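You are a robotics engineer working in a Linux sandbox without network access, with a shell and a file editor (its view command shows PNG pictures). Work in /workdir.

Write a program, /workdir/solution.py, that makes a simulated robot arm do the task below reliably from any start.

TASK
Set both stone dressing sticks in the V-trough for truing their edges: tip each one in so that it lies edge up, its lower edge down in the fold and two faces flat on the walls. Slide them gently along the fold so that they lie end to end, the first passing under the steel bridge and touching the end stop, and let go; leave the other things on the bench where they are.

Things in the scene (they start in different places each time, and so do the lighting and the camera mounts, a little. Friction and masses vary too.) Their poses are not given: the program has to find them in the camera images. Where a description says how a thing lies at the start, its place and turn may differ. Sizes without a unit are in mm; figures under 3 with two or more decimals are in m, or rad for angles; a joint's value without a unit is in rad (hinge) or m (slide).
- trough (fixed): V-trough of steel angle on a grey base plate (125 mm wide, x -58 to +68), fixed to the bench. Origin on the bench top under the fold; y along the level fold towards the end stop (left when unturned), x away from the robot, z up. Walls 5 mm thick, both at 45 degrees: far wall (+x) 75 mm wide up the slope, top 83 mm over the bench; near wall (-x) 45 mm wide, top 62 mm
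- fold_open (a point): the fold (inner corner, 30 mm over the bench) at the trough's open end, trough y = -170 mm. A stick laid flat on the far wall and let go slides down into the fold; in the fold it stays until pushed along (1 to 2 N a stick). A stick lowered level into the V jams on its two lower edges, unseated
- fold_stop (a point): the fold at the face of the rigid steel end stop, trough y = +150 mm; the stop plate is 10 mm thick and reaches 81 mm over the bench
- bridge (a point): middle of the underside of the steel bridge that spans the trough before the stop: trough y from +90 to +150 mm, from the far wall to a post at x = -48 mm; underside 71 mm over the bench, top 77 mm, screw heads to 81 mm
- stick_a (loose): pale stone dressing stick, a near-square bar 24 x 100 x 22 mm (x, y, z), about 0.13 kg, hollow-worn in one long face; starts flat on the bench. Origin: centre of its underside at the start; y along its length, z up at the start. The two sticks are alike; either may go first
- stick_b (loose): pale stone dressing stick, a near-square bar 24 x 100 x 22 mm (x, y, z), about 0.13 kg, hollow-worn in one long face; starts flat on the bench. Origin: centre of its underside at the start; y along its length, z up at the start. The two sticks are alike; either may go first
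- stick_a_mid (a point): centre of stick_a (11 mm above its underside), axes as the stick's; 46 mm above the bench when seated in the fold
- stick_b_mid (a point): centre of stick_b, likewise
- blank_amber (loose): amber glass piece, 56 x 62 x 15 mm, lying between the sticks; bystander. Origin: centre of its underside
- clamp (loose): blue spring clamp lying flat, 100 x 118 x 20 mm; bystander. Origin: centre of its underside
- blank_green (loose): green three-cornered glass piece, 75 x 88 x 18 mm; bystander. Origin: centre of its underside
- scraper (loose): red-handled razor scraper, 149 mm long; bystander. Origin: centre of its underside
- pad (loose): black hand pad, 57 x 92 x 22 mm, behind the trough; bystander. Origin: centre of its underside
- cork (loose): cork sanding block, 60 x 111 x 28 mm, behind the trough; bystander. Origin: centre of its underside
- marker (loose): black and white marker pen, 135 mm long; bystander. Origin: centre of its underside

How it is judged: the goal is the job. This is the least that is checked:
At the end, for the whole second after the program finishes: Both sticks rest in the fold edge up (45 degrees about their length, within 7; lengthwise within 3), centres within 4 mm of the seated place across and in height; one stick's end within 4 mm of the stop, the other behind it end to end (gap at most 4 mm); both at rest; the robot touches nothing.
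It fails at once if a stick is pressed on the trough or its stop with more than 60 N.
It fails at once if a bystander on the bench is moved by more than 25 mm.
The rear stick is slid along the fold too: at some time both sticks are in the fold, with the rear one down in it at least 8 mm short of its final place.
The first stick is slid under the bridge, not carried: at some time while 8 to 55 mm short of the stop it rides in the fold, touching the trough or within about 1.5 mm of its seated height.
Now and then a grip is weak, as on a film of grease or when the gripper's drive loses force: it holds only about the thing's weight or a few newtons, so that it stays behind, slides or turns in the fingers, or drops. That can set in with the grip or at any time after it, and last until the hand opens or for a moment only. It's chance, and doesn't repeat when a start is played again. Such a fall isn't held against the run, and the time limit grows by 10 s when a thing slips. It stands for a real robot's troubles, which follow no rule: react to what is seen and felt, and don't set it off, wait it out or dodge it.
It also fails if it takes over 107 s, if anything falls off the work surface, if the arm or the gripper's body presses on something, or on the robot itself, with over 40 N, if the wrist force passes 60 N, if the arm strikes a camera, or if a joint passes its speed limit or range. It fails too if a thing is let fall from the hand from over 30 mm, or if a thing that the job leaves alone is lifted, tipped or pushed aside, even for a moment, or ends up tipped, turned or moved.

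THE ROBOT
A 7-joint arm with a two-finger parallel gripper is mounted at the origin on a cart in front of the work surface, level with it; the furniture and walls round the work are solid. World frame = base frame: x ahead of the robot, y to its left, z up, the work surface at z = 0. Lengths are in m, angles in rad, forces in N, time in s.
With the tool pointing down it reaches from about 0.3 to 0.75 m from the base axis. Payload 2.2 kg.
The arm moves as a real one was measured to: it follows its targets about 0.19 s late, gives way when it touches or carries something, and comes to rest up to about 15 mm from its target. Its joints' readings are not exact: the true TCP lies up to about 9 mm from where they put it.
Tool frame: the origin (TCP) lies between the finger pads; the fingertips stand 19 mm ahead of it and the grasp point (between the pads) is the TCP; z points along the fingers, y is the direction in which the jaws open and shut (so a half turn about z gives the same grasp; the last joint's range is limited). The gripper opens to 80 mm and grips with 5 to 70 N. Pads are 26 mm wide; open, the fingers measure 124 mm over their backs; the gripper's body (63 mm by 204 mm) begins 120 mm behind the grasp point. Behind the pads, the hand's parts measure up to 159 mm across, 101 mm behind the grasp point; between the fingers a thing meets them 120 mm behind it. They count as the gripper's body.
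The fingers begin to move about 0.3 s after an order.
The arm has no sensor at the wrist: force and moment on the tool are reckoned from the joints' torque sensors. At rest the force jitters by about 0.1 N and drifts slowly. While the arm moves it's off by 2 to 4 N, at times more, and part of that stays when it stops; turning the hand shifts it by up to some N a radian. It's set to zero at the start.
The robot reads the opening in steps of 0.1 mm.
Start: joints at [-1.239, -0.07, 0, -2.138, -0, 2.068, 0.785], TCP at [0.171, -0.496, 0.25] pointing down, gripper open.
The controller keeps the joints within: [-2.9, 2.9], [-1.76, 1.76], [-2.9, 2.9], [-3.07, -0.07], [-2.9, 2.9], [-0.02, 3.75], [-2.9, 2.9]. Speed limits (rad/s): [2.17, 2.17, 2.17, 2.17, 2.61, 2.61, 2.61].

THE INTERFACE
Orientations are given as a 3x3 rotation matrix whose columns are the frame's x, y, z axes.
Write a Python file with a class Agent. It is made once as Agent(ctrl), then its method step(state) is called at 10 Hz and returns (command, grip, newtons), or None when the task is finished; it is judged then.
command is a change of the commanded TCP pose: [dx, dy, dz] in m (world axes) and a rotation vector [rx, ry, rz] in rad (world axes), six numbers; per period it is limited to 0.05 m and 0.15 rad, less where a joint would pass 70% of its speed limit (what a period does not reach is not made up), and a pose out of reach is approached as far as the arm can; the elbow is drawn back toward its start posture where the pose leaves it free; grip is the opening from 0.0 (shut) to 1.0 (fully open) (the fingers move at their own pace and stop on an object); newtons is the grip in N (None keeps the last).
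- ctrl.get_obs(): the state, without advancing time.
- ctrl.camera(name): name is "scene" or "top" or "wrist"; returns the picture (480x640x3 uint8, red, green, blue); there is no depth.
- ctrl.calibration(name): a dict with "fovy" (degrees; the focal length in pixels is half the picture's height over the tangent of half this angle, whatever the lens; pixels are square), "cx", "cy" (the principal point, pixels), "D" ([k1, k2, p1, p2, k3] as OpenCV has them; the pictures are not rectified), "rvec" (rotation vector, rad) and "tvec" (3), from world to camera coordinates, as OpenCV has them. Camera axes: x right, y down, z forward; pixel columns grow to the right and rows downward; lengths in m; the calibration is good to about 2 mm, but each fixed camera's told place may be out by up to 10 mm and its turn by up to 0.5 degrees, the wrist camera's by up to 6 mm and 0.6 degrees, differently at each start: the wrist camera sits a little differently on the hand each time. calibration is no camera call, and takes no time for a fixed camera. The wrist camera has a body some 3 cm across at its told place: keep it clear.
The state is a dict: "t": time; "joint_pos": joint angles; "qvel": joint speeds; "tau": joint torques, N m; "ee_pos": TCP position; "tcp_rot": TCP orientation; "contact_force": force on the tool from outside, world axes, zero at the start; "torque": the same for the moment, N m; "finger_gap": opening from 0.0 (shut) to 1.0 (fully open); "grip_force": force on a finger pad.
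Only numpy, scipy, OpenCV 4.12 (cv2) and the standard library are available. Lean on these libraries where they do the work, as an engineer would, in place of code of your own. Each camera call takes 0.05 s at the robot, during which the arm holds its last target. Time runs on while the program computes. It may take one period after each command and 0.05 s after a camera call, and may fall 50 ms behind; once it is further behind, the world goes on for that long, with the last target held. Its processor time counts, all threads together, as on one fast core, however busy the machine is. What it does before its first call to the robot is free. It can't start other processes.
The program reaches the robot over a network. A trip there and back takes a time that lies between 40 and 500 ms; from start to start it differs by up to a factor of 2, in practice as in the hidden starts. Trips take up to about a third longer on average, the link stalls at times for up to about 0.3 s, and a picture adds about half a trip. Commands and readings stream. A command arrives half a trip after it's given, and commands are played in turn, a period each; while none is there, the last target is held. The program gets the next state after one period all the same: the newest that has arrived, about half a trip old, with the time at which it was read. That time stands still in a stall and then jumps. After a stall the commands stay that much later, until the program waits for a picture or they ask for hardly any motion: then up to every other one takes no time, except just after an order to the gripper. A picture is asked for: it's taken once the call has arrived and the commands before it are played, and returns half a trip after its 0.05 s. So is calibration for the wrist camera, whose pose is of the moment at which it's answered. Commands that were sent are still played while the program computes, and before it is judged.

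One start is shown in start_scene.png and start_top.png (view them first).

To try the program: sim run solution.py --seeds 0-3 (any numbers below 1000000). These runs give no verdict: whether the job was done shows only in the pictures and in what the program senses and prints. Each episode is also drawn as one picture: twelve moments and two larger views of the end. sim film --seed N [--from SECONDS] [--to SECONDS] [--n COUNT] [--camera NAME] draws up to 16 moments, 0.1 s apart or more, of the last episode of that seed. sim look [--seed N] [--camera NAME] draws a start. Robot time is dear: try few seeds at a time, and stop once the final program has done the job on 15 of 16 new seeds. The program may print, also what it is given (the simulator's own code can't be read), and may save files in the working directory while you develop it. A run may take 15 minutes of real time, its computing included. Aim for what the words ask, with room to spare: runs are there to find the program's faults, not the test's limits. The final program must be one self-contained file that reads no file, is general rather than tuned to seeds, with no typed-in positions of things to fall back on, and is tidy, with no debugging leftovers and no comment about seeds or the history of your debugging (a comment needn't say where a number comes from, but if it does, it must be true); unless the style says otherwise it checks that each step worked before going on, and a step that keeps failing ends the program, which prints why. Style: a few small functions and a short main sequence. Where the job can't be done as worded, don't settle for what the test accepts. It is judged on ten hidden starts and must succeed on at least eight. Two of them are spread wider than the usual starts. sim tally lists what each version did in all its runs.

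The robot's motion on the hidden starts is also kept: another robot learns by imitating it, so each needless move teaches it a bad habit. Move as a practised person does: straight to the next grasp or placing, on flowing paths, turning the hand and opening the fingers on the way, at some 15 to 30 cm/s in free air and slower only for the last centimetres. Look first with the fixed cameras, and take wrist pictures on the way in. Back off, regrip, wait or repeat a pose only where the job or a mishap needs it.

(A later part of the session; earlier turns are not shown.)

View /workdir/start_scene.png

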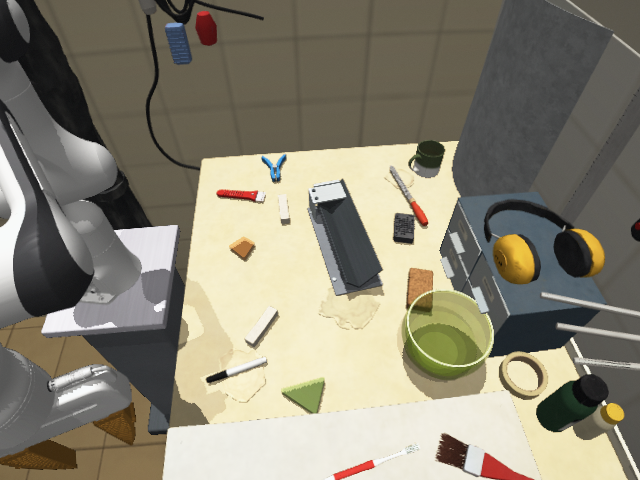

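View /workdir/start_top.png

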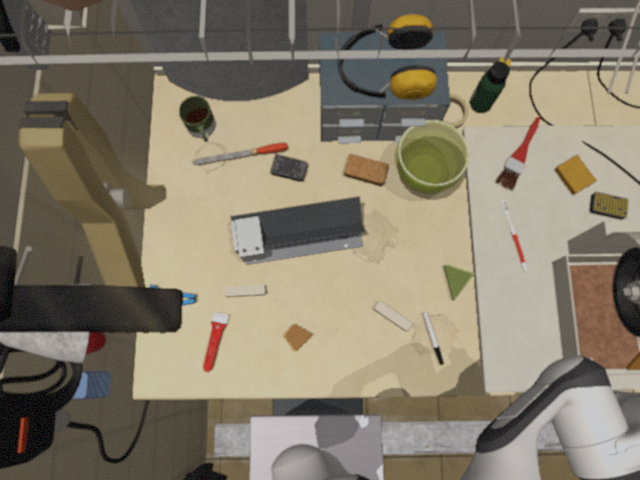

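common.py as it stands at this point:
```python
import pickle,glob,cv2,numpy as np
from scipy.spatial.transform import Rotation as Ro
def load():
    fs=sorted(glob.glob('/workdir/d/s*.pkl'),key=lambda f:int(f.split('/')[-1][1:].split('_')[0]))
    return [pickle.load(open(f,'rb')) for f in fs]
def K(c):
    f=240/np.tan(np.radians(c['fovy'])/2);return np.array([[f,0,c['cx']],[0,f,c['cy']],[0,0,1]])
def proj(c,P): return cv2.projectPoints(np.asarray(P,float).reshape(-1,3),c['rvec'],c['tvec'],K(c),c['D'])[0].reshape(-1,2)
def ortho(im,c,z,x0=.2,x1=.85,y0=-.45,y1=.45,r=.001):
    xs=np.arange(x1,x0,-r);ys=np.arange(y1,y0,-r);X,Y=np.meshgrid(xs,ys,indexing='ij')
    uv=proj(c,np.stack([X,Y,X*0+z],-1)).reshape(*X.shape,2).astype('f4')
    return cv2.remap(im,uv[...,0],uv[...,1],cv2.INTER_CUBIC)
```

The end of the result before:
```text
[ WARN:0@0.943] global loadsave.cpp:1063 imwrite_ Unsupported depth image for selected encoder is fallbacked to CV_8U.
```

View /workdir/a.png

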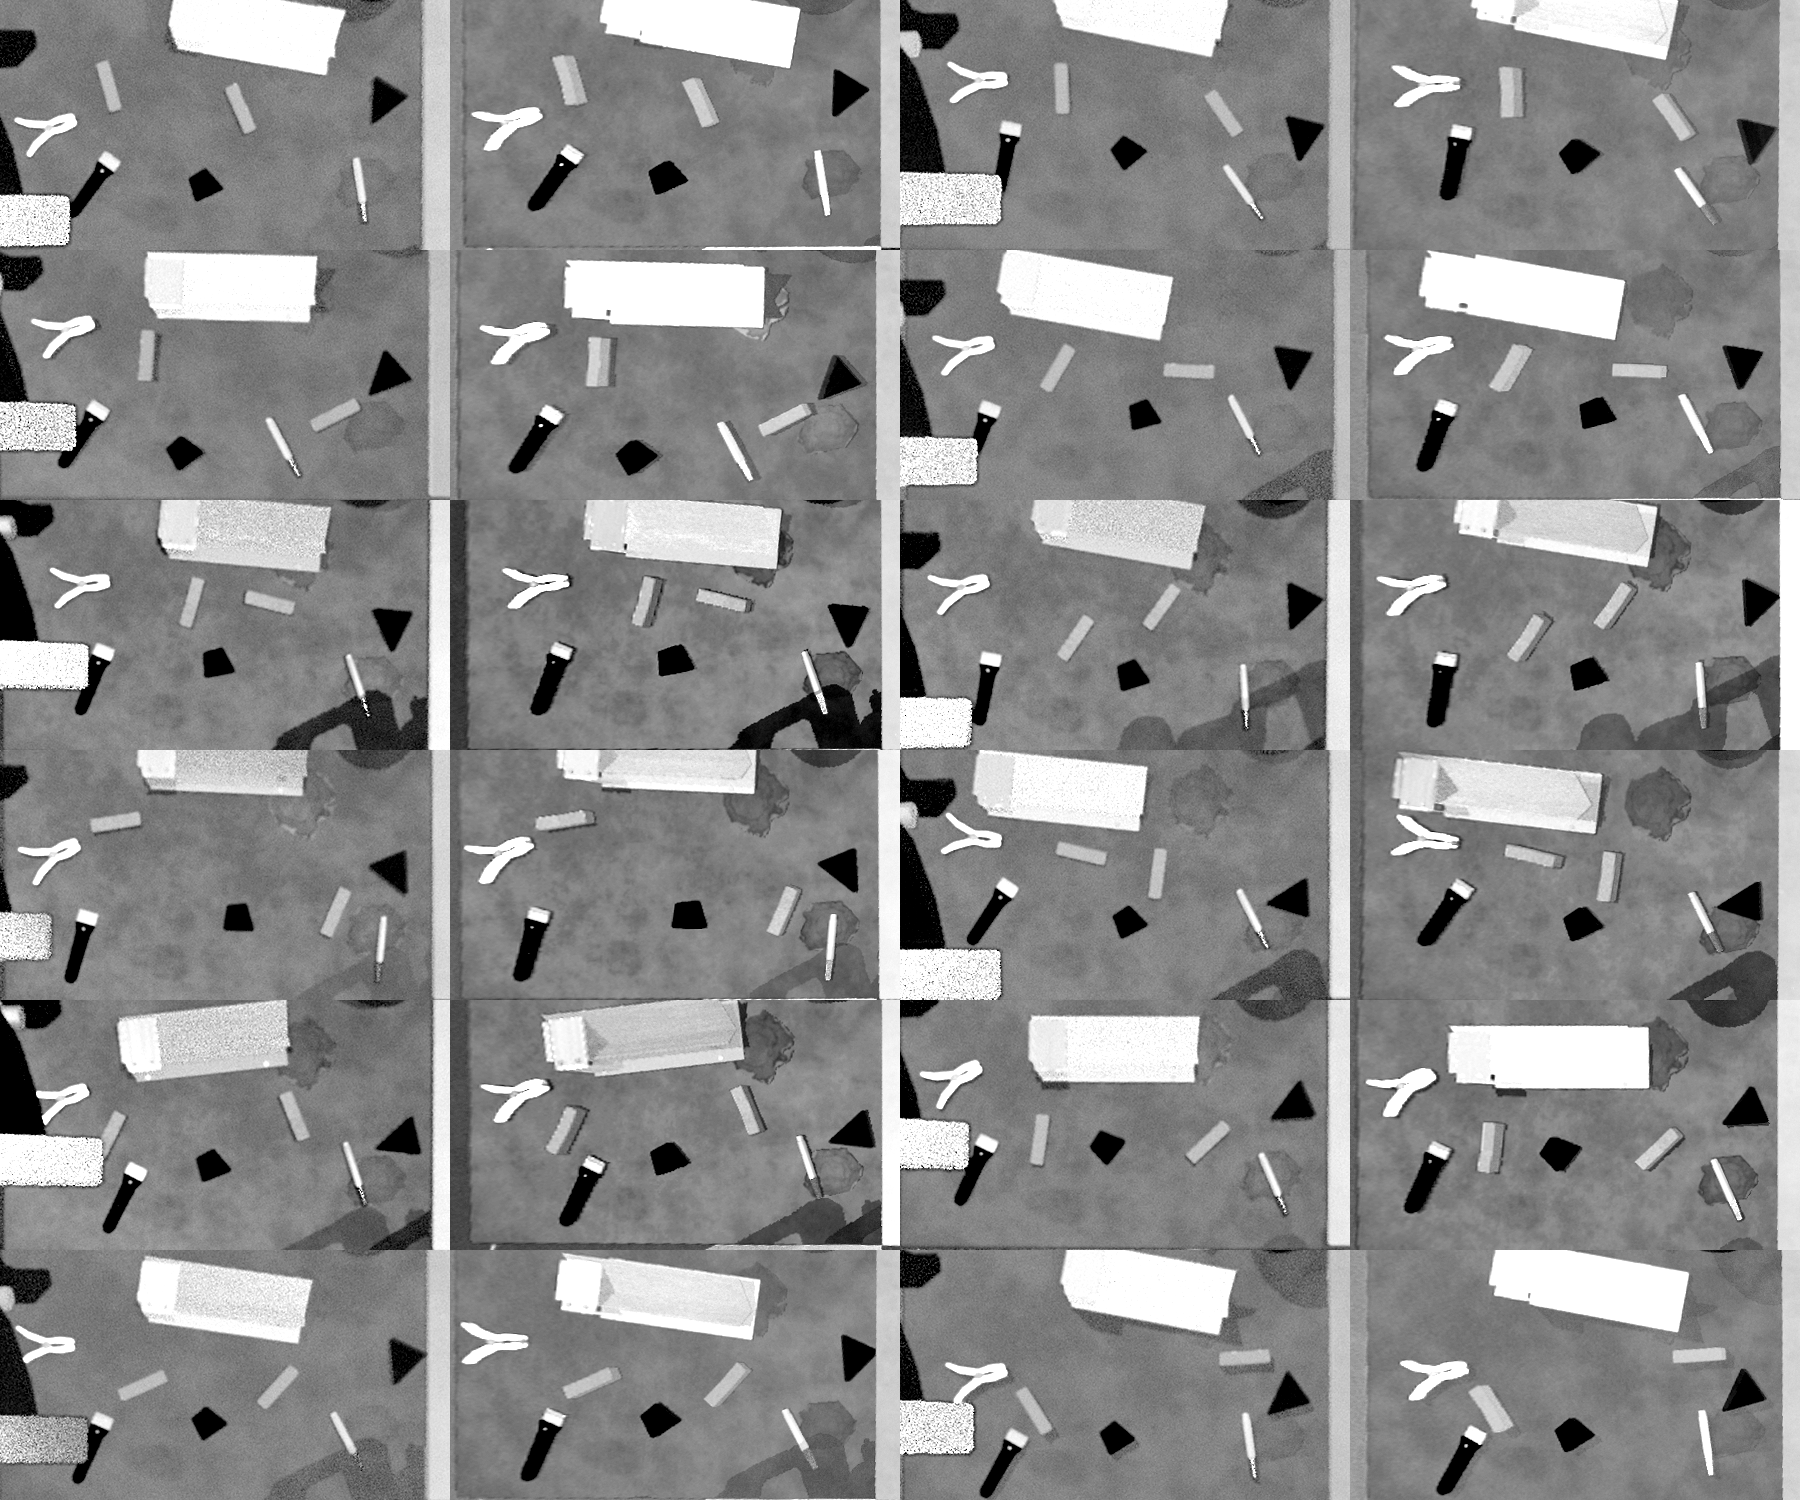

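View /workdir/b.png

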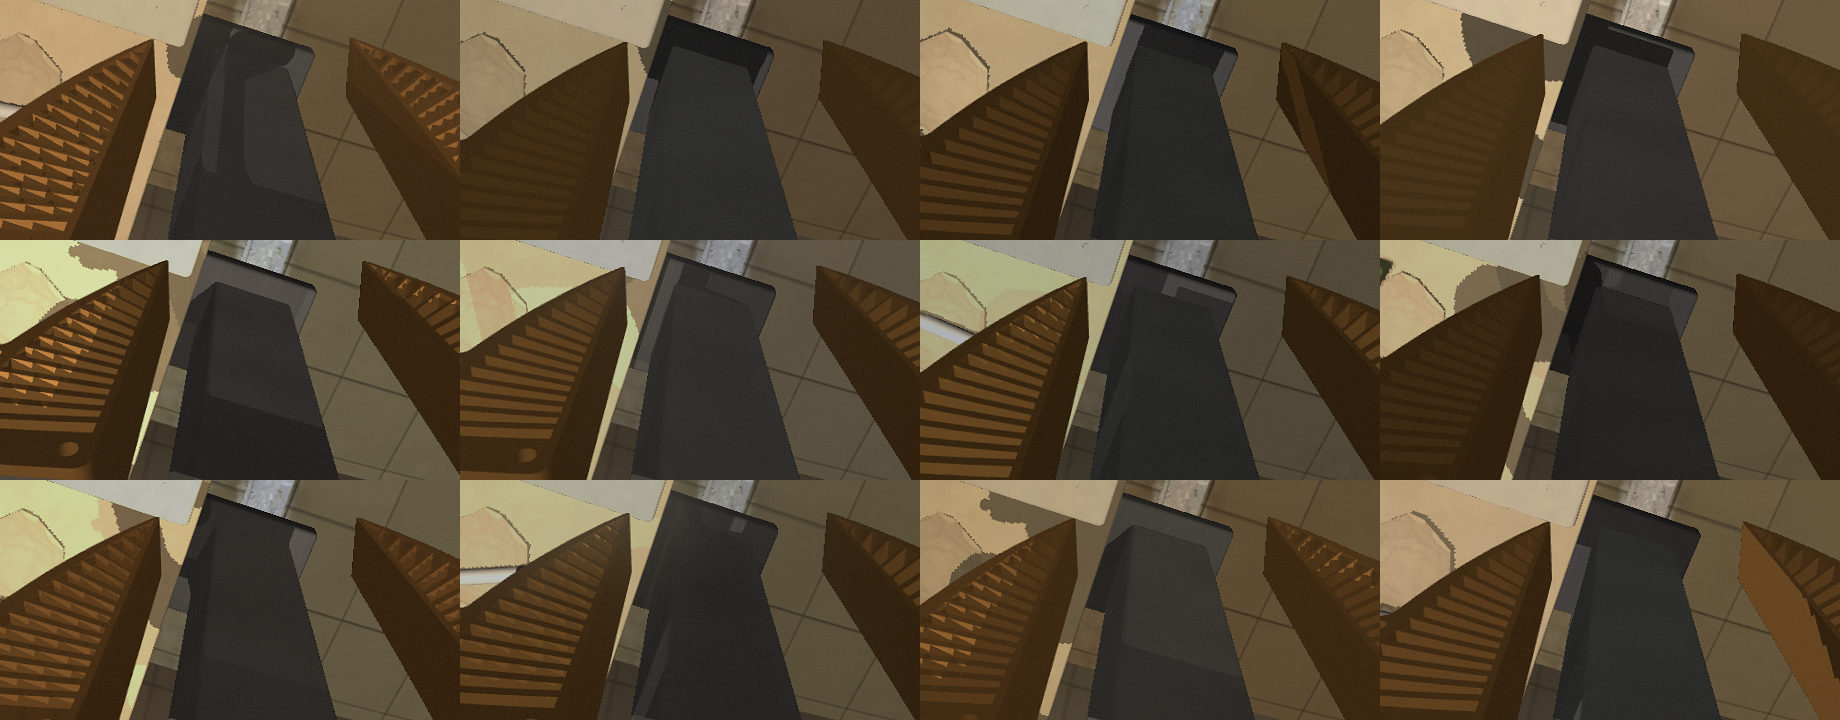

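```bash
cd /workdir; cat > t1.py <<'E'
from common import *
D=load()
d=D[2];c=d['wrist_c'];T=d['st']['tcp_rot'];p=d['st']['ee_pos']
# side view of fingers on plane x=+13
ims=[]
for d in (D[0],D[4],D[11]):
  ys=np.arange(-.08,.08,.00025);zs=np.arange(.03,-.09,-.00025);Z,Y=np.meshgrid(zs,ys,indexing='ij')
  P=np.stack([Y*0+.013,Y,Z],-1)@T.T+p
  uv=proj(c,P).reshape(*Y.shape,2).astype('f4')
  o=cv2.remap(d['wrist'],uv[...,0],uv[...,1],1); o=np.clip(o*1.6,0,255).astype('u1')
  o[::40,:,:]//=2;o[:,::40]//=2
  ims.append(o)
cv2.imwrite('a.png',np.hstack(ims)[...,::-1])
R=cv2.Rodrigues(c['rvec'])[0];C=-R.T@c['tvec']
print(T.T@(C-p),Ro.from_matrix(T.T@R.T).as_rotvec())
E
python3 t1.py
cat > ex1.py <<'E'
import numpy as np, cv2, pickle, time, os
from scipy.spatial.transform import Rotation as Ro
import sys; sys.path.insert(0,'/workdir')
def K(c):
    f=240/np.tan(np.radians(c['fovy'])/2);return np.array([[f,0,c['cx']],[0,f,c['cy']],[0,0,1]])
def proj(c,P): return cv2.projectPoints(np.asarray(P,float).reshape(-1,3),c['rvec'],c['tvec'],K(c),c['D'])[0].reshape(-1,2)
def blobs(im,c,z,lo,hi):
    r=.003;xs=np.arange(.22,.8,r);ys=np.arange(-.37,.4,r);Y,X=np.meshgrid(ys,xs,indexing='ij')
    uv=proj(c,np.stack([X,Y,X*0+z],-1)).reshape(*X.shape,2).astype('f4')
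    L=np.log(cv2.remap(im,uv[...,0],uv[...,1],1).astype('f4')+4);b=L[...,2]-.5*(L[...,0]+L[...,1]);b-=np.median(b)
    m=cv2.morphologyEx(((b>lo)&(b<hi)).astype('u1'),cv2.MORPH_OPEN,np.ones((4,4)))
    o=[]
    for k in cv2.findContours(m,0,1)[0]:
        (u,v),(w,h),a=cv2.minAreaRect(k)
        if h>w: w,h,a=h,w,a+90
        o.append((.22+u*r,-.37+v*r,np.radians(a),w*r,h*r))
    return o
def down(a): return np.array([[np.cos(a),np.sin(a),0],[np.sin(a),-np.cos(a),0],[0,0,-1.]])
class Agent:
    def __init__(s, ctrl): s.c=ctrl; s.g=s.main(); s.log=[]; s.pics=[]; s.grip=1.
    def step(s, st):
        s.st=st
        r=next(s.g,None)
        s.log.append((st,s.p.copy(),s.R.copy(),s.grip))
        if r is None: pickle.dump((s.log,s.pics),open('/workdir/d/e_%d.pkl'%int(s.tr[0]*1000),'wb'))
        return r
    def pic(s):
        a=s.c.get_obs();im=s.c.camera('wrist');b=s.c.get_obs();s.pics.append((im,a,b));print(a['t'],b['t'])
    def go(s,p,R,T):
        p0,R0=s.p.copy(),s.R.copy();w=Ro.from_matrix(R@R0.T).as_rotvec();n=int(T*10)
        for i in range(1,n+1):
            u=(1-np.cos(np.pi*i/n))/2;q=p0+(p-p0)*u;Q=Ro.from_rotvec(w*u).as_matrix()@R0
            c=np.r_[q-s.p,Ro.from_matrix(Q@s.R.T).as_rotvec()];s.p,s.R=q,Q
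            yield c,s.grip,30
    def hold(s,T): yield from s.go(s.p,s.R,T)
    def main(s):
        s.p=s.st['ee_pos'].copy();s.R=s.st['tcp_rot'].copy()
        im=s.c.camera('top');c=s.c.calibration('top')
        st=sorted([b for b in blobs(im,c,.02,.05,.18) if .085<b[3]<.11 and .015<b[4]<.03],key=lambda b:b[1])
        s.tr=tr=[b for b in blobs(im,c,.04,.08,9) if .3<b[3]<.38 and .11<b[4]<.18][0];print(st,tr)
        x,y,a=st[0][:3];a=(a+1.2)%np.pi-1.2
        s.grip=.6
        yield from s.go(np.array([x,y,.09]),down(a),2.5); s.pic(); yield from s.hold(1.5); s.pic()
        yield from s.go(np.array([x,y,.05]),down(a),1); yield from s.hold(1);s.pic()
        for d in ([.02,0,0],[-.02,0,0],[0,.02,0],[0,-.02,0],[0,0,.02],[0,0,-.02]):
            p0=s.p.copy()
            for i in range(20):
                s.p=s.p+np.array(d)/20; yield np.r_[np.array(d)/20,0,0,0],s.grip,30
        for i in range(60):
            d=np.array([0,0,-.0015]);s.p=s.p+d; yield np.r_[d,0,0,0],s.grip,30
            if s.st['contact_force'][2]>8: break
        yield from s.hold(.7);s.pic()
        yield from s.go(s.p+[0,0,.01],s.R,.6)
        s.grip=0;yield from s.hold(1.2);s.pic()
        yield from s.go(s.p+[0,0,.08],s.R,1)
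        ya=tr[2]%np.pi-np.pi/2;Rt=Ro.from_rotvec([0,0,ya]).as_matrix();o=np.array([tr[0],tr[1],0])+Rt@[-.012,.005,0]
        Rp=Rt@Ro.from_rotvec([0,-np.pi/4,0]).as_matrix()@down(np.pi/2)
        def W(u,y,n): return o+Rt@[(u-n)*.7071,y,.03+(u+n)*.7071]
        yield from s.go(W(.04,.02,.09),Rp,2.5); s.pic(); yield from s.hold(1.5); s.pic()
        yield from s.go(W(.04,.02,.045),Rp,1);yield from s.hold(.5); s.pic()
        f0=s.st['contact_force'].copy();d=Rp[:,2]*.0015
        for i in range(60):
            s.p=s.p+d; yield np.r_[d,0,0,0],s.grip,30
            if (s.st['contact_force']-f0)@Rp[:,2]<-6: break
        yield from s.hold(.7);s.pic()
        s.grip=.42;yield from s.hold(1);s.pic()
        yield from s.go(s.p-Rp[:,2]*.05,Rp,1.5);yield from s.hold(.5);s.pic()
        s.grip=0;yield from s.go(s.p-Rt[:,1]*.1,Rp,1.5);yield from s.hold(.5);s.pic()
E
sim run ex1.py --seeds 3-4
```

View /workdir/a.png

```text
[ 0.07252424 -0.01653422 -0.16583486] [-0.1926816  -0.19454873  1.56268329]
seed 3: ran (47.28 s)
  peaks (forces smoothed over 0.04 s; joint_speed as a share of its limit): {'wrist_N': 17.23, 'joint_speed': 0.69}
  printed:
    [(0.4620735321044922, -0.12395587158203125, np.float64(1.5232132281242874), 0.09703290939331055, 0.02497170639038086), (0.46763233947753907, 0.1387205505371094, np.float64(2.6011730862304447), 0.09878318023681641, 0.026239282608032228)] (0.6112482757568359, 0.08657380676269533, np.float64(1.3961241182704525), 0.33836004638671874, 0.12877494049072266)
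    2.8167 3.3833
    4.8667 5.45
    7.4083 7.9417
    24.0833 24.575
    26.3417 26.925
    30.375 30.9583
    32.475 33.0
    34.5083 34.9917
    38.6083 39.1667
    40.1667 40.6833
    42.6917 43.2667
    45.275 45.825
seed 4: ran (51.59 s)
  peaks (forces smoothed over 0.04 s; joint_speed as a share of its limit): {'wrist_N': 17.3, 'joint_speed': 0.57}
  printed:
    [(0.4904053726196289, -0.06943244171142576, np.float64(2.521343101500611), 0.09974047851562501, 0.024412004470825196), (0.42854527282714844, 0.1032584686279297, np.float64(2.5415424459995624), 0.09825500106811523, 0.02554108715057373)] (0.6522975006103515, 0.02148544311523437, np.float64(1.397550773666408), 0.33370369720458987, 0.12995014572143554)
    3.0417 3.9667
    5.5167 6.3
    8.3333 9.275
    25.375 26.225
    28.05 28.8
    32.3 33.2
    34.7083 35.5083
    37.075 37.95
    41.7667 42.4917
    43.5417 44.3167
    46.325 47.1583
    49.275 50.0167
seed 3 drawn, picture: /workdir/pics/film_14_3.png
seed 4 drawn, picture: /workdir/pics/film_14_4.png
2 run
```

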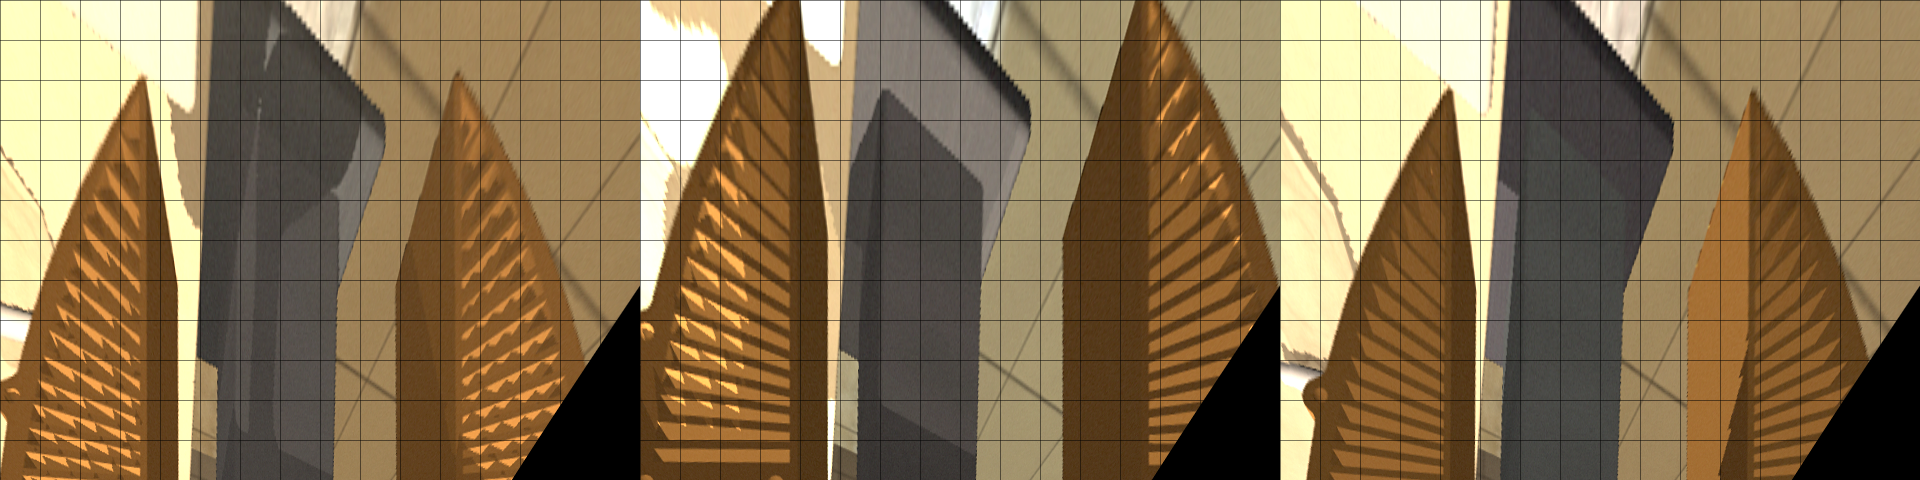

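```bash
cd /workdir; ls d; python3 -c "import matplotlib" ; cat > pl.py <<'E'
from common import *
import sys
np.set_printoptions(precision=1,suppress=True,linewidth=200)
log,pics=pickle.load(open(sys.argv[1],'rb'))
ims=[p[0] for p in pics]
cv2.imwrite(sys.argv[2],np.vstack([np.hstack(ims[i:i+3]) for i in range(0,12,3)])[...,::-1])
if len(sys.argv)>3:
 for i,(s,p,R,g) in enumerate(log):
  if i%2==0: print(i,'%.2f'%s['t'],p*1e3,(s['ee_pos']-p)*1e3,np.degrees(Ro.from_matrix(s['tcp_rot']@R.T).as_rotvec()),s['contact_force'],'%.1f %.1f'%(s['finger_gap']*80,s['grip_force']))
E
python3 pl.py d/e_611.pkl a.png 1;python3 pl.py d/e_652.pkl b.png
```

View /workdir/a.png

View /workdir/b.png

View /workdir/pics/film_14_3.png

```text
e_611.pkl
e_652.pkl
s0_867.pkl
s10_980.pkl
s11_983.pkl
s1_865.pkl
s2_914.pkl
s3_918.pkl
s4_916.pkl
s5_917.pkl
s6_947.pkl
s7_950.pkl
s8_953.pkl
s9_961.pkl
0 0.00 [ 172.  -494.5  249. ] [-1.1 -1.5  0.6] [-0.   0.  -0.6] [0. 0. 0.] 80.0 0.0
2 0.55 [ 181.1 -482.9  244. ] [-10.2 -13.1   5.6] [-0.   0.  -5.6] [-0.1 -0.   0.2] 80.0 0.0
4 0.75 [ 198.7 -460.4  234.4] [-27.8 -35.5  15.2] [ -0.    0.  -15.1] [-0.1 -0.1  0.1] 80.0 0.0
6 0.92 [ 223.7 -428.5  220.7] [-51.5 -65.8  27.7] [  0.1   0.1 -28.2] [-0.6 -1.2 -2.3] 80.0 0.0
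8 1.12 [ 254.5 -389.2  203.8] [-77.5 -99.6  40.5] [  0.5   0.5 -42.6] [ 0.2 -1.6 -2. ] 63.6 0.0
10 1.29 [ 289.2 -344.8  184.7] [-101.  -132.7   52.1] [  0.7   1.  -55.7] [-0.8 -1.2 -2.1] 49.4 0.0
12 1.55 [ 325.6 -298.3  164.8] [-106.3 -144.5   55.7] [  0.5   1.4 -60.3] [-2.  -1.1 -1.5] 48.0 0.0
14 1.75 [ 361.5 -252.5  145.1] [-112.  -152.7   59.6] [  0.    1.7 -64. ] [-1.9 -1.2 -0.4] 48.0 0.0
16 1.94 [ 394.5 -210.3  127. ] [-112.2 -152.3   60.3] [ -0.3   1.6 -65.6] [-1.5 -1.9 -1.2] 48.0 0.0
18 2.15 [ 422.6 -174.4  111.6] [-103.2 -138.4   55.6] [ -0.5   1.4 -63. ] [-2.3 -1.7 -0.7] 48.0 0.0
20 2.32 [ 444.1 -147.    99.9] [ -96.9 -125.4   53.7] [ -0.7   1.1 -60.3] [-2.8 -2.3 -2.1] 48.0 0.0
22 2.55 [ 457.5 -129.8   92.5] [-73.5 -90.3  42.9] [ -0.8   0.6 -47.7] [-3.4 -1.9 -1.2] 48.0 0.0
24 2.74 [ 462.1 -124.    90. ] [-53.1 -57.9  29. ] [ -0.4   0.4 -35.2] [-3.2 -1.3 -2.5] 48.0 0.0
26 3.48 [ 462.1 -124.    90. ] [-6.9  4.3  0.4] [ 0.5  0.5 -9.1] [-3.4 -3.3 -1.4] 48.0 0.0
28 3.67 [ 462.1 -124.    90. ] [-6.5  3.5  0.5] [ 0.5  0.4 -8.8] [-4.9 -3.4 -2.4] 48.0 0.0
30 3.83 [ 462.1 -124.    90. ] [-6.4  3.3  0.6] [ 0.5  0.4 -8.8] [-4.7 -2.6 -2.2] 48.0 0.0
32 4.07 [ 462.1 -124.    90. ] [-6.6  2.7  0.5] [ 0.5  0.4 -8.8] [-4.3 -1.9 -2. ] 48.0 0.0
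34 4.28 [ 462.1 -124.    90. ] [-6.6  2.7  0.5] [ 0.4  0.4 -8.7] [-4.5 -1.9 -1.7] 48.0 0.0
36 4.48 [ 462.1 -124.    90. ] [-6.6  2.7  0.5] [ 0.4  0.4 -8.7] [-4.9 -2.1 -1.2] 48.0 0.0
38 4.69 [ 462.1 -124.    90. ] [-6.6  2.6  0.4] [ 0.4  0.4 -8.7] [-5.1 -2.  -1.3] 48.0 0.0
40 4.87 [ 462.1 -124.    89. ] [-6.6  2.5  1.4] [ 0.4  0.5 -8.7] [-5.2 -1.3 -0.9] 48.0 0.0
42 5.62 [ 462.1 -124.    81.8] [-6.6  2.4  8.6] [ 0.3  0.5 -8.6] [-4.3 -1.3 -1.7] 48.0 0.0
44 5.83 [ 462.1 -124.    70. ] [-6.6  2.3 20.4] [ 0.3  0.5 -8.6] [-3.9 -1.4 -1.5] 48.0 0.0
46 6.04 [ 462.1 -124.    58.2] [-6.4  2.1 31.3] [ 0.3  0.4 -8.6] [-4.  -0.5 -1.5] 48.0 0.0
48 6.24 [ 462.1 -124.    51. ] [-5.5  2.3 34. ] [ 0.4  0.4 -8.6] [-3.7 -2.5  1.2] 48.0 0.0
50 6.45 [ 462.1 -124.    50. ] [-4.4  2.5 24.6] [ 0.6  0.4 -8.7] [-3.5 -2.6 -0.1] 48.0 0.0
52 6.62 [ 462.1 -124.    50. ] [-4.   2.4 13.9] [ 0.6  0.4 -8.6] [-2.6 -0.9  0.1] 48.0 0.0
54 6.85 [ 462.1 -124.    50. ] [-4.1  2.5  3.4] [ 0.7  0.5 -8.5] [-4.7 -2.8 -1.8] 48.0 0.0
56 7.02 [ 462.1 -124.    50. ] [-4.2  2.5  0.9] [ 0.7  0.6 -8.5] [-4.2 -3.1 -0.9] 48.0 0.0
58 7.22 [ 462.1 -124.    50. ] [-4.   2.4  0.9] [ 0.7  0.5 -8.5] [-3.5 -3.3 -0.9] 48.0 0.0
60 7.41 [ 463.1 -124.    50. ] [-5.   2.3  0.8] [ 0.6  0.5 -8.5] [-4.1 -3.3 -1.1] 48.0 0.0
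62 8.18 [ 465.1 -124.    50. ] [-7.1  2.   0.7] [ 0.5  0.6 -8.5] [-3.4 -3.4 -1.2] 48.0 0.0
64 8.38 [ 467.1 -124.    50. ] [-9.1  1.9  0.7] [ 0.5  0.6 -8.5] [-3.4 -3.4 -1.4] 48.0 0.0
66 8.50 [ 469.1 -124.    50. ] [-11.    1.9   0.8] [ 0.5  0.6 -8.5] [-3.8 -3.3 -1.6] 48.0 0.0
68 8.75 [ 471.1 -124.    50. ] [-12.8   2.2   0.8] [ 0.5  0.5 -8.4] [-3.9 -2.2 -1.8] 48.0 0.0
70 8.96 [ 473.1 -124.    50. ] [-13.4   2.3   1.4] [ 0.4  0.4 -8.3] [-3.5 -2.  -2.1] 48.0 0.0
72 9.18 [ 475.1 -124.    50. ] [-13.1   2.2   1.8] [ 0.4  0.3 -8.3] [-4.3 -2.2 -2.1] 48.0 0.0
74 9.38 [ 477.1 -124.    50. ] [-12.9   2.    1.6] [ 0.3  0.2 -8.2] [-5.1 -2.2 -2.6] 48.0 0.0
76 9.56 [ 479.1 -124.    50. ] [-12.9   1.9   1.5] [ 0.3  0.2 -8.2] [-3.7 -2.8 -1.2] 48.0 0.0
78 9.75 [ 481.1 -124.    50. ] [-12.8   1.7   1.4] [ 0.3  0.1 -8.1] [-3.7 -2.9 -1.1] 48.0 0.0
80 9.92 [ 481.1 -124.    50. ] [-10.9   1.6   1.3] [ 0.3  0.  -8.1] [-4.3 -2.5 -1.5] 48.0 0.0
82 10.12 [ 479.1 -124.    50. ] [-6.6  1.4  1.2] [ 0.2 -0.  -8. ] [-3.6 -1.8 -1.2] 48.0 0.0
84 10.34 [ 477.1 -124.    50. ] [-2.1  1.3  1.1] [ 0.2 -0.1 -7.9] [-4.8 -3.3 -1.9] 48.0 0.0
86 10.57 [ 475.1 -124.    50. ] [1.5 1.1 0.9] [ 0.2 -0.2 -7.9] [-5.4 -2.1 -1.9] 48.0 0.0
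88 10.75 [ 473.1 -124.    50. ] [3.3 0.7 0.7] [ 0.2 -0.2 -7.9] [-4.3 -2.6 -2.3] 48.0 0.0
90 10.96 [ 471.1 -124.    50. ] [5.1 0.1 0.7] [ 0.2 -0.1 -8. ] [-4.5 -1.8 -1.7] 48.0 0.0
92 11.17 [ 469.1 -124.    50. ] [ 7.  -0.4  0.7] [ 0.1 -0.1 -8.1] [-3.9 -2.1 -1.7] 48.0 0.0
94 11.29 [ 467.1 -124.    50. ] [ 8.7 -0.7  0.5] [ 0.1 -0.1 -8.1] [-4.1 -2.2 -2.4] 48.0 0.0
96 11.55 [ 465.1 -124.    50. ] [ 8.5 -0.8 -0.7] [ 0.1  0.1 -8.1] [-3.4 -2.4 -2.3] 48.0 0.0
98 11.70 [ 463.1 -124.    50. ] [ 9.1 -0.8 -1.6] [ 0.2  0.2 -8.2] [-3.8 -2.6 -2.5] 48.0 0.0
100 11.98 [ 462.1 -123.    50. ] [ 7.4 -1.9 -3.1] [ 0.2  0.5 -8.3] [-2.1 -2.3 -2.2] 48.0 0.0
102 12.18 [ 462.1 -121.    50. ] [ 5.6 -3.9 -4.2] [ 0.2  0.6 -8.3] [-1.9 -2.2 -1.9] 48.0 0.0
104 12.38 [ 462.1 -119.    50. ] [ 3.6 -5.9 -4.9] [ 0.2  0.8 -8.4] [-2.3 -3.  -0.9] 48.0 0.0
106 12.57 [ 462.1 -117.    50. ] [ 2.1 -7.5 -4.8] [ 0.2  0.9 -8.4] [-2.3 -1.7 -2.3] 48.0 0.0
108 12.77 [ 462.1 -115.    50. ] [ 1.8 -7.8 -4.5] [ 0.2  0.9 -8.2] [-3.6 -3.3 -1.8] 48.0 0.0
110 12.98 [ 462.1 -113.    50. ] [ 1.6 -7.7 -4.5] [ 0.2  0.9 -7.9] [-2.9 -2.9 -3.3] 48.0 0.0
112 13.17 [ 462.1 -111.    50. ] [ 1.5 -8.1 -4.5] [ 0.2  0.9 -7.7] [-3.7 -2.6 -2.2] 48.0 0.0
114 13.37 [ 462.1 -109.    50. ] [ 1.4 -8.4 -4.4] [ 0.2  0.9 -7.5] [-2.6 -2.9 -3.4] 48.0 0.0
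116 13.58 [ 462.1 -107.    50. ] [ 1.2 -8.5 -4.4] [ 0.2  0.9 -7.3] [-2.4 -2.6 -3.2] 48.0 0.0
118 13.76 [ 462.1 -105.    50. ] [ 1.2 -9.  -4.4] [ 0.2  0.9 -7.1] [-3.9 -3.  -1.9] 48.0 0.0
120 13.94 [ 462.1 -105.    50. ] [ 1.1 -7.4 -4.4] [ 0.2  1.  -7. ] [-3.3 -2.3 -1.3] 48.0 0.0
122 14.18 [ 462.1 -107.    50. ] [ 1.1 -3.3 -4.4] [ 0.2  1.  -6.8] [-3.5 -1.8 -1.8] 48.0 0.0
124 14.34 [ 462.1 -109.    50. ] [ 1.   0.3 -4.4] [ 0.2  1.  -6.7] [-2.9 -2.7 -2.2] 48.0 0.0
126 14.53 [ 462.1 -111.    50. ] [ 1.   3.8 -4.4] [ 0.2  1.  -6.7] [-3.9 -2.6 -2. ] 48.0 0.0
128 14.78 [ 462.1 -113.    50. ] [ 0.8  4.6 -4.3] [ 0.2  0.9 -6.8] [-4.7 -2.7 -2.8] 48.0 0.0
130 14.93 [ 462.1 -115.    50. ] [ 0.5  5.3 -4.3] [ 0.1  0.9 -7. ] [-3.9 -2.4 -2.3] 48.0 0.0
132 15.12 [ 462.1 -117.    50. ] [ 0.2  5.8 -4.3] [ 0.1  0.9 -7.1] [-3.7 -3.5 -2.4] 48.0 0.0
134 15.28 [ 462.1 -119.    50. ] [-0.   6.5 -4.3] [ 0.1  0.9 -7.3] [-3.3 -2.2 -1.3] 48.0 0.0
136 15.58 [ 462.1 -121.    50. ] [-0.4  6.6 -4.3] [ 0.1  0.9 -7.5] [-2.7 -2.4 -2.5] 48.0 0.0
138 15.78 [ 462.1 -123.    50. ] [-0.8  7.1 -4.3] [ 0.   0.9 -7.7] [-0.4 -2.3 -1.2] 48.0 0.0
140 15.98 [ 462.1 -124.    51. ] [-1.1  6.6 -5.3] [ 0.   0.9 -7.8] [-1.7 -3.1 -0.2] 48.0 0.0
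142 16.18 [ 462.1 -124.    53. ] [-1.4  5.2 -7.3] [-0.   0.9 -8. ] [-2.8 -2.8 -1.3] 48.0 0.0
144 16.38 [ 462.1 -124.    55. ] [-1.7  3.9 -9.2] [-0.   0.9 -8.1] [-3.  -2.9 -1.2] 48.0 0.0
146 16.56 [ 462.1 -124.    57. ] [ -2.    2.6 -11.2] [-0.1  0.9 -8.2] [-3.7 -2.3 -2. ] 48.0 0.0
148 16.75 [ 462.1 -124.    59. ] [ -1.7   2.2 -12.5] [-0.1  0.8 -8.2] [-4.7 -2.7 -2.6] 48.0 0.0
150 16.94 [ 462.1 -124.    61. ] [ -0.7   1.9 -12.8] [-0.1  0.6 -8.2] [-4.8 -1.4 -2.1] 48.0 0.0
152 17.14 [ 462.1 -124.    63. ] [  0.5   1.6 -12.8] [-0.2  0.4 -8.2] [-2.4 -1.2 -1.5] 48.0 0.0
154 17.38 [ 462.1 -124.    65. ] [  1.7   1.3 -12.7] [-0.2  0.1 -8.2] [-3.8 -0.9 -1.4] 48.0 0.0
156 17.54 [ 462.1 -124.    67. ] [  2.5   1.1 -13.2] [-0.2 -0.  -8.2] [-3.4 -1.7 -3. ] 48.0 0.0
158 17.73 [ 462.1 -124.    69. ] [  3.4   0.8 -13.5] [-0.3 -0.2 -8.2] [-2.8 -1.7 -1.9] 48.0 0.0
160 17.98 [ 462.1 -124.    69. ] [  4.    0.7 -11.3] [-0.3 -0.4 -8.2] [-2.7 -1.7 -2. ] 48.0 0.0
162 18.16 [ 462.1 -124.    67. ] [ 3.9  0.7 -7.5] [-0.3 -0.4 -8.2] [-2.  -3.4 -1.6] 48.0 0.0
164 18.38 [ 462.1 -124.    65. ] [ 3.8  0.7 -3.2] [-0.3 -0.4 -8.2] [-0.9 -4.1 -1.4] 48.0 0.0
166 18.53 [ 462.1 -124.    63. ] [3.8 0.7 0.2] [-0.3 -0.4 -8.2] [-1.4 -4.6 -3. ] 48.0 0.0
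168 18.74 [ 462.1 -124.    61. ] [3.9 0.6 2.6] [-0.3 -0.4 -8.2] [-1.8 -3.3 -2.9] 48.0 0.0
170 18.97 [ 462.1 -124.    59. ] [3.9 0.6 4.5] [-0.3 -0.4 -8.2] [-1.7 -3.1 -2.9] 48.0 0.0
172 19.17 [ 462.1 -124.    57. ] [3.6 0.7 6.4] [-0.3 -0.4 -8.2] [-1.9 -3.6 -3.1] 48.0 0.0
174 19.32 [ 462.1 -124.    55. ] [2.9 0.9 7.9] [-0.3 -0.3 -8.2] [-2.5 -3.4 -1.2] 48.0 0.0
176 19.58 [ 462.1 -124.    53. ] [1.5 1.3 8.5] [-0.3 -0.1 -8.2] [-2.1 -3.9 -1.5] 48.0 0.0
178 19.78 [ 462.1 -124.    51. ] [0.5 1.5 8.7] [-0.2  0.1 -8.2] [-2.  -3.5 -1.2] 48.0 0.0
180 19.97 [ 462.1 -124.    48.5] [-0.4  1.8  9.4] [-0.2  0.3 -8.2] [-2.1 -0.8 -0.1] 48.0 0.0
182 20.18 [ 462.1 -124.    45.5] [-1.5  2.  10.5] [-0.2  0.5 -8.2] [-3.  -3.3 -0.1] 48.0 0.0
184 20.31 [ 462.1 -124.    42.5] [-1.9  2.1 12.4] [-0.1  0.6 -8.2] [-4.9 -2.9 -1.1] 48.0 0.0
186 20.56 [ 462.1 -124.    39.5] [-2.   2.2 12.9] [-0.1  0.6 -8.2] [-2.9 -2.3 -1.7] 48.0 0.0
188 20.78 [ 462.1 -124.    36.5] [-1.9  2.1 12.9] [-0.1  0.6 -8.2] [-3.8 -3.  -1.2] 48.0 0.0
190 20.98 [ 462.1 -124.    33.5] [-1.8  2.1 12.8] [-0.1  0.7 -8.2] [-2.5 -2.5 -1.9] 48.0 0.0
192 21.17 [ 462.1 -124.    30.5] [-1.8  2.1 13. ] [-0.1  0.7 -8.2] [-3.7 -3.2 -0.6] 48.0 0.0
194 21.37 [ 462.1 -124.    27.5] [-1.8  2.2 13. ] [-0.1  0.7 -8.2] [-2.4 -3.4 -0.8] 48.0 0.0
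196 21.58 [ 462.1 -124.    24.5] [-1.8  2.2 12.8] [-0.1  0.7 -8.2] [-3.2 -3.3 -1.2] 48.0 0.0
198 21.78 [ 462.1 -124.    21.5] [-1.8  2.2 12.8] [-0.1  0.7 -8.2] [-2.6 -2.5  0.3] 48.0 0.0
200 21.98 [ 462.1 -124.    18.5] [-1.8  2.2 12.8] [-0.1  0.7 -8.2] [-2.8 -2.1 -0.8] 48.0 0.0
202 22.15 [ 462.1 -124.    15.5] [-1.9  2.2 13.3] [-0.1  0.7 -8.2] [-2.8 -3.2 -1.1] 48.0 0.0
204 22.33 [ 462.1 -124.    12.5] [-1.9  2.3 13.6] [-0.1  0.6 -8.2] [-2.6 -1.3  0.4] 48.0 0.0
206 22.55 [ 462.1 -124.     9.5] [-2.1  2.3 13.3] [-0.1  0.6 -8.2] [-3.6 -2.8 -0.5] 48.0 0.0
208 22.77 [ 462.1 -124.     6.5] [-1.8  2.3 15.7] [-0.1  0.6 -8.2] [-4.8 -2.3  3.1] 48.0 2.0
210 22.88 [ 462.1 -124.     3.5] [-1.8  2.3 18.6] [-0.1  0.6 -8.2] [-5.  -2.1  3.7] 48.0 2.2
212 23.17 [ 462.1 -124.     0.5] [-1.7  2.3 21.3] [-0.1  0.5 -8.2] [-5.6 -1.5  6.8] 48.0 3.9
214 23.36 [ 462.1 -124.    -1. ] [-1.7  2.3 22.6] [-0.1  0.4 -8.2] [-5.3 -1.3  9. ] 48.0 4.9
216 23.58 [ 462.1 -124.    -1. ] [-1.7  2.3 22.3] [-0.1  0.4 -8.2] [-6.6 -0.9 10.9] 48.0 6.2
218 23.79 [ 462.1 -124.    -1. ] [-1.7  2.3 22.2] [-0.1  0.3 -8.2] [-7.7 -0.2 13.7] 48.0 7.4
220 23.98 [ 462.1 -124.    -1. ] [-1.7  2.3 22.1] [-0.1  0.3 -8.2] [-8.4 -0.  15.4] 48.0 8.1
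222 24.68 [ 462.1 -124.     1.5] [-1.7  2.3 19.6] [-0.1  0.3 -8.2] [-8.4  0.1 15.4] 48.0 8.1
224 24.88 [ 462.1 -124.     6.5] [-1.7  2.3 14.6] [-0.1  0.3 -8.2] [-8.3  0.1 15.3] 48.0 8.1
226 25.07 [ 462.1 -124.     9. ] [-1.7  2.3 12.1] [-0.1  0.3 -8.2] [-8.3  0.1 15.4] 48.0 8.1
228 25.27 [ 462.1 -124.     9. ] [-1.7  2.3 12.1] [-0.1  0.3 -8.2] [-8.3  0.1 15.4] 48.0 8.1
230 25.45 [ 462.1 -124.     9. ] [-1.6  2.3 12.2] [-0.1  0.3 -8.2] [-8.5  0.  13.5] 48.0 7.2
232 25.64 [ 462.1 -124.     9. ] [-1.6  2.2 12.3] [-0.1  0.3 -8.2] [-8.4 -0.1 12.6] 48.0 6.8
234 25.88 [ 462.1 -124.     9. ] [-0.3  1.9 12.7] [-0.2 -0.  -8.2] [-2.7 -1.2  5.2] 43.3 2.7
236 26.07 [ 462.1 -124.     9. ] [ 2.7  1.1 12.6] [-0.3 -0.6 -8.1] [-2.9 -2.3  2.7] 25.9 8.3
238 26.22 [ 462.1 -124.     9. ] [ 2.8  1.1 12.6] [-0.3 -0.6 -8.1] [-3.3 -1.6  3.2] 23.7 30.3
240 27.02 [ 462.1 -124.    16.6] [2.8 1.1 5. ] [-0.3 -0.6 -8.1] [-3.3 -1.6  3.3] 23.7 30.3
242 27.18 [ 462.1 -124.    36.6] [  2.8   1.1 -15. ] [-0.3 -0.6 -8.1] [-3.2 -1.7  3.2] 23.7 30.3
244 27.42 [ 462.1 -124.    61.4] [  2.8   1.1 -39.8] [-0.3 -0.6 -8.1] [-3.4 -1.7  3.2] 23.7 30.3
246 27.62 [ 462.1 -124.    81.4] [  3.1   1.  -59.2] [-0.3 -0.7 -8.1] [-2.8 -2.5 -3.8] 23.6 29.1
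248 27.82 [ 462.1 -124.    89. ] [  0.6   1.5 -60. ] [-0.2 -0.  -8.2] [-3.7 -4.9 -4.8] 23.6 28.8
250 27.99 [ 463.8 -120.1   89.5] [  0.4  -2.9 -41.8] [-0.1  0.7 -8.1] [-2.8 -2.6 -4.8] 23.6 28.8
252 28.23 [ 468.7 -108.9   91. ] [ -3.7 -14.6 -16.9] [ 0.2  2.5 -7.8] [-2.5 -3.9 -3.5] 23.6 28.8
254 28.34 [476.6 -91.   93.5] [-11.8 -32.5 -12.6] [ 0.8  5.6 -7.3] [-2.2 -2.6 -3.2] 23.6 28.8
256 28.62 [486.9 -67.5  96.6] [-21.7 -55.6 -13.5] [ 1.5  9.8 -6.5] [-2.2 -1.8 -4.3] 23.6 28.8
258 28.82 [499.  -39.9 100.4] [-29.1 -76.1 -16.4] [ 2.3 13.7 -5.1] [-3.  -2.6 -4.1] 23.6 28.8
260 29.01 [512.2  -9.9 104.4] [-33.8 -90.  -18.9] [ 3.  16.3 -4.2] [-2.3 -3.5 -3.5] 23.6 28.8
262 29.14 [525.5  20.5 108.5] [ -39.9 -104.4  -21.3] [ 3.8 19.2 -3.5] [-3.7 -2.  -3.4] 23.6 28.8
264 29.42 [538.3  49.5 112.5] [-36.3 -93.9 -20. ] [ 4.9 17.7 -3.7] [-2.4 -3.  -2.9] 23.6 28.8
266 29.62 [549.6  75.3 116. ] [-35.8 -90.1 -18.4] [ 4.7 16.9 -3.5] [-1.4 -2.5 -3.3] 23.6 28.8
268 29.80 [558.8  96.2 118.8] [-40.  -90.4 -16.7] [ 4.8 17.2 -3.2] [-2.9 -3.  -2.9] 23.6 28.8
270 29.99 [565.2 110.9 120.8] [-45.7 -89.5 -15.1] [ 4.8 17.  -3.3] [-2.5 -3.5 -3.6] 23.6 28.8
272 30.21 [568.5 118.5 121.8] [-43.4 -81.2 -11.1] [ 4.9 14.7 -3.6] [-2.3 -3.2 -4. ] 23.6 28.8
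274 30.38 [569.  119.4 121.9] [-38.6 -66.   -9.8] [ 5.5 12.2 -3.7] [-2.2 -3.1 -4.2] 23.6 28.8
276 31.12 [569.  119.4 121.9] [-21.2 -36.5  -6.8] [ 5.5  7.  -4.8] [-2.9 -2.7 -3.6] 23.6 28.8
278 31.37 [569.  119.4 121.9] [-21.2 -36.6  -6.8] [ 5.6  7.  -4.8] [-2.9 -2.8 -3.7] 23.6 28.8
280 31.54 [569.  119.4 121.9] [-21.2 -36.6  -6.8] [ 5.6  7.  -4.8] [-2.8 -2.7 -3.7] 23.6 28.8
282 31.73 [569.  119.4 121.9] [-21.2 -36.6  -6.8] [ 5.6  7.  -4.8] [-2.6 -2.8 -3.5] 23.6 28.8
284 31.96 [569.  119.4 121.9] [-21.2 -36.   -6.8] [ 5.6  6.9 -4.8] [-2.2 -2.8 -4.5] 23.6 28.8
286 32.07 [569.  119.4 121.9] [-21.2 -35.6  -6.7] [ 5.6  6.9 -4.8] [-2.1 -2.  -4.4] 23.6 28.8
288 32.37 [569.  119.4 121.9] [-21.2 -35.5  -6.7] [ 5.6  6.9 -4.8] [-2.9 -2.6 -4.6] 23.6 28.8
290 33.11 [572.  118.9 118.9] [-24.1 -35.   -3.7] [ 5.5  6.9 -4.8] [-3.  -2.4 -4. ] 23.6 28.8
292 33.31 [579.8 117.5 110.9] [-31.9 -33.6   4.2] [ 5.5  6.9 -4.8] [-2.9 -2.3 -4.2] 23.6 28.8
294 33.51 [589.5 115.8 101.1] [-41.5 -32.   14. ] [ 5.5  6.9 -4.8] [-3.4 -2.3 -4.5] 23.6 28.8
296 33.64 [597.3 114.4  93.1] [-48.5 -31.   21.4] [ 5.5  6.8 -4.8] [-4.3 -1.6 -4. ] 23.6 28.8
298 33.91 [600.3 113.9  90.1] [-44.4 -32.8  17.8] [ 5.4  6.7 -4.8] [-3.4 -2.1 -3.3] 23.6 28.8
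300 34.04 [600.3 113.9  90.1] [-38.7 -33.8  11.8] [ 5.3  6.7 -4.8] [-3.4 -3.9 -4. ] 23.6 28.8
302 34.27 [600.3 113.9  90.1] [-28.5 -34.4   0.6] [ 5.3  6.8 -4.8] [-3.6 -1.7 -4.1] 23.6 28.8
304 34.51 [601.3 113.7  89. ] [-22.8 -34.5  -4. ] [ 5.3  6.8 -4.8] [-1.9 -1.9 -4.7] 23.6 29.0
306 35.16 [603.4 113.3  86.9] [-23.6 -34.7  -2.5] [ 5.4  6.8 -4.9] [-2.6 -2.5 -4.8] 23.6 29.0
308 35.34 [605.5 113.   84.8] [-25.6 -34.3  -0.3] [ 5.4  6.8 -4.9] [-2.7 -2.6 -4.7] 23.6 29.0
310 35.58 [607.6 112.6  82.7] [-27.2 -34.1   1.4] [ 5.3  6.8 -4.8] [-2.3 -2.1 -3.7] 23.6 29.2
312 35.78 [609.7 112.2  80.6] [-27.2 -34.3   2.3] [ 5.3  6.7 -4.8] [-1.8 -3.  -2.6] 23.6 29.4
314 36.02 [611.8 111.9  78.4] [-26.7 -34.4   3.1] [ 5.2  6.6 -4.8] [-3.2 -1.5 -3.4] 23.6 29.7
316 36.14 [613.9 111.5  76.3] [-27.5 -34.3   4.6] [ 5.2  6.6 -4.8] [-4.  -2.7 -2.6] 23.6 29.8
318 36.41 [616.  111.1  74.2] [-26.2 -34.5   5. ] [ 5.2  6.5 -4.8] [-4.1 -1.3 -1.3] 23.6 30.2
320 36.62 [618.1 110.8  72.1] [-25.6 -34.5   5.8] [ 5.2  6.4 -4.8] [-2.8 -2.1 -1.2] 23.6 30.5
322 36.80 [620.1 110.4  70. ] [-25.4 -34.6   6.8] [ 5.1  6.3 -4.7] [-3.2 -2.7 -1. ] 23.6 30.8
324 36.95 [622.2 110.   67.8] [-25.5 -34.5   8. ] [ 5.1  6.2 -4.7] [-3.2 -2.8 -0.8] 23.6 31.0
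326 37.19 [624.3 109.7  65.7] [-24.6 -34.6   8.6] [ 5.1  6.1 -4.7] [-2.4 -1.6 -0.5] 23.6 31.4
328 37.40 [626.4 109.3  63.6] [-24.  -34.6   9.5] [ 5.1  6.1 -4.7] [-2.7 -2.6  0.6] 23.6 31.7
330 37.62 [628.5 108.9  61.5] [-23.5 -34.6  10.4] [ 5.1  6.  -4.7] [-2.5 -2.7 -0. ] 23.6 32.0
332 37.79 [630.6 108.5  59.3] [-23.4 -34.6  11.5] [ 5.1  5.9 -4.7] [-3.9 -2.7  0.4] 23.6 32.3
334 38.01 [630.6 108.5  59.3] [-20.7 -35.2  10.3] [ 5.   5.8 -4.7] [-4.2 -2.1  0.4] 23.6 32.8
336 38.21 [630.6 108.5  59.3] [-18.8 -35.5   9.1] [ 5.   5.8 -4.6] [-6.3 -4.4  3.6] 23.6 33.7
338 38.36 [630.6 108.5  59.3] [-18.7 -35.5   9. ] [ 5.1  5.8 -4.6] [-6.3 -4.5  4. ] 23.6 34.0
340 38.61 [630.6 108.5  59.3] [-18.7 -35.5   9. ] [ 5.1  5.8 -4.6] [-6.8 -4.8  4.5] 23.6 34.3
342 39.38 [630.6 108.5  59.3] [-18.6 -35.5   9. ] [ 5.3  5.8 -4.6] [-7.5 -4.3  5.7] 23.6 34.8
344 39.57 [630.6 108.5  59.3] [-18.6 -35.5   9. ] [ 5.3  5.8 -4.6] [-7.5 -4.3  5.8] 23.6 34.8
346 39.72 [630.6 108.5  59.3] [-18.6 -35.5   9. ] [ 5.3  5.8 -4.6] [-8.  -4.6  6.2] 23.6 35.0
348 39.98 [630.6 108.5  59.3] [-15.5 -36.4  12. ] [ 5.2  5.3 -4.7] [-9.4 -4.7  8.5] 33.2 10.8
350 40.17 [630.2 108.6  59.7] [-15.  -36.5  11.8] [ 5.3  5.3 -4.7] [-10.   -4.4   6.8] 33.4 10.1
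352 40.91 [627.3 109.1  62.7] [-12.  -37.    8.9] [ 5.3  5.3 -4.7] [-10.6  -4.6   6.4] 33.4 9.6
354 41.07 [621.9 110.1  68.2] [ -6.6 -38.    3.4] [ 5.3  5.3 -4.7] [-10.5  -4.6   6.4] 33.4 9.6
356 41.33 [615.  111.3  75.2] [  0.2 -39.1  -3.6] [ 5.4  5.3 -4.7] [-9.6 -4.6  5.2] 33.4 9.2
358 41.51 [607.8 112.6  82.5] [  7.3 -40.3 -10.8] [ 5.4  5.3 -4.7] [-8.2 -5.1  4.6] 33.5 8.6
360 41.64 [601.5 113.7  88.9] [ 13.5 -41.3 -17. ] [ 5.4  5.3 -4.7] [-5.6 -4.4  2.8] 33.5 6.5
362 41.87 [597.3 114.4  93.2] [ 16.9 -41.1 -20.4] [ 5.4  5.3 -4.6] [-0.7 -4.9 -0.6] 33.6 2.5
364 42.08 [595.8 114.7  94.7] [ 12.8 -38.4 -18.8] [ 5.4  5.3 -4.4] [ 0.3 -5.1 -3.4] 33.6 1.4
366 42.33 [595.8 114.7  94.7] [  2.8 -36.7 -14. ] [ 5.4  5.4 -4.8] [-0.9 -0.8 -3.4] 33.6 0.9
368 42.52 [595.8 114.7  94.7] [ -3.8 -36.6 -10.9] [ 5.5  5.5 -5. ] [-1.1 -1.9 -3.2] 33.6 0.5
370 42.69 [595.6 113.6  94.7] [ -6.5 -35.1  -8.9] [ 5.5  5.5 -5.1] [-3.1 -1.5 -2.6] 33.6 0.0
372 43.44 [594.1 105.3  94.7] [ -6.6 -25.7  -8.5] [ 5.4  5.5 -5. ] [-2.7 -2.8 -3. ] 33.6 0.0
374 43.64 [591.4  90.1  94.7] [ -3.9 -10.5  -8.5] [ 5.4  5.5 -5. ] [-2.9 -2.7 -3. ] 33.6 0.0
376 43.78 [588.   70.6  94.7] [-0.5  8.4 -8.5] [ 5.4  5.5 -5.1] [-3.6 -2.1 -3.2] 33.6 0.0
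378 44.05 [584.4  50.2  94.7] [ 1.8 22.  -9.1] [ 5.6  5.8 -5.6] [-3.3 -2.2 -2. ] 18.8 0.0
380 44.27 [581.3  32.5  94.7] [ 3.3 30.8 -9.2] [ 5.1  5.9 -5.2] [-2.4 -1.1 -2.9] 1.0 0.0
382 44.42 [579.1  20.5  94.7] [ 3.3 28.5 -9.1] [ 4.8  6.  -4.9] [-3.9 -1.7 -3.2] 0.4 0.0
384 44.67 [578.4  16.2  94.7] [-0.5  5.2 -9.1] [ 4.8  6.  -4.9] [-2.6 -1.4 -2.8] 0.4 0.0
386 44.85 [578.4  16.2  94.7] [ -4.4 -13.4  -9.4] [ 4.8  6.1 -5. ] [-4.8 -2.  -3. ] 0.4 0.0
388 45.08 [578.4  16.2  94.7] [ -8.4 -30.2  -9.5] [ 4.8  6.1 -5.2] [-3.4 -2.4 -3.1] 0.4 0.0
390 45.27 [578.4  16.2  94.7] [ -9.4 -36.4  -8.8] [ 4.8  6.1 -5.2] [-2.1 -1.2 -3.8] 0.4 0.0
Traceback (most recent call last):
  File "<string>", line 1, in <module>
    import matplotlib
ModuleNotFoundError: No module named 'matplotlib'
```

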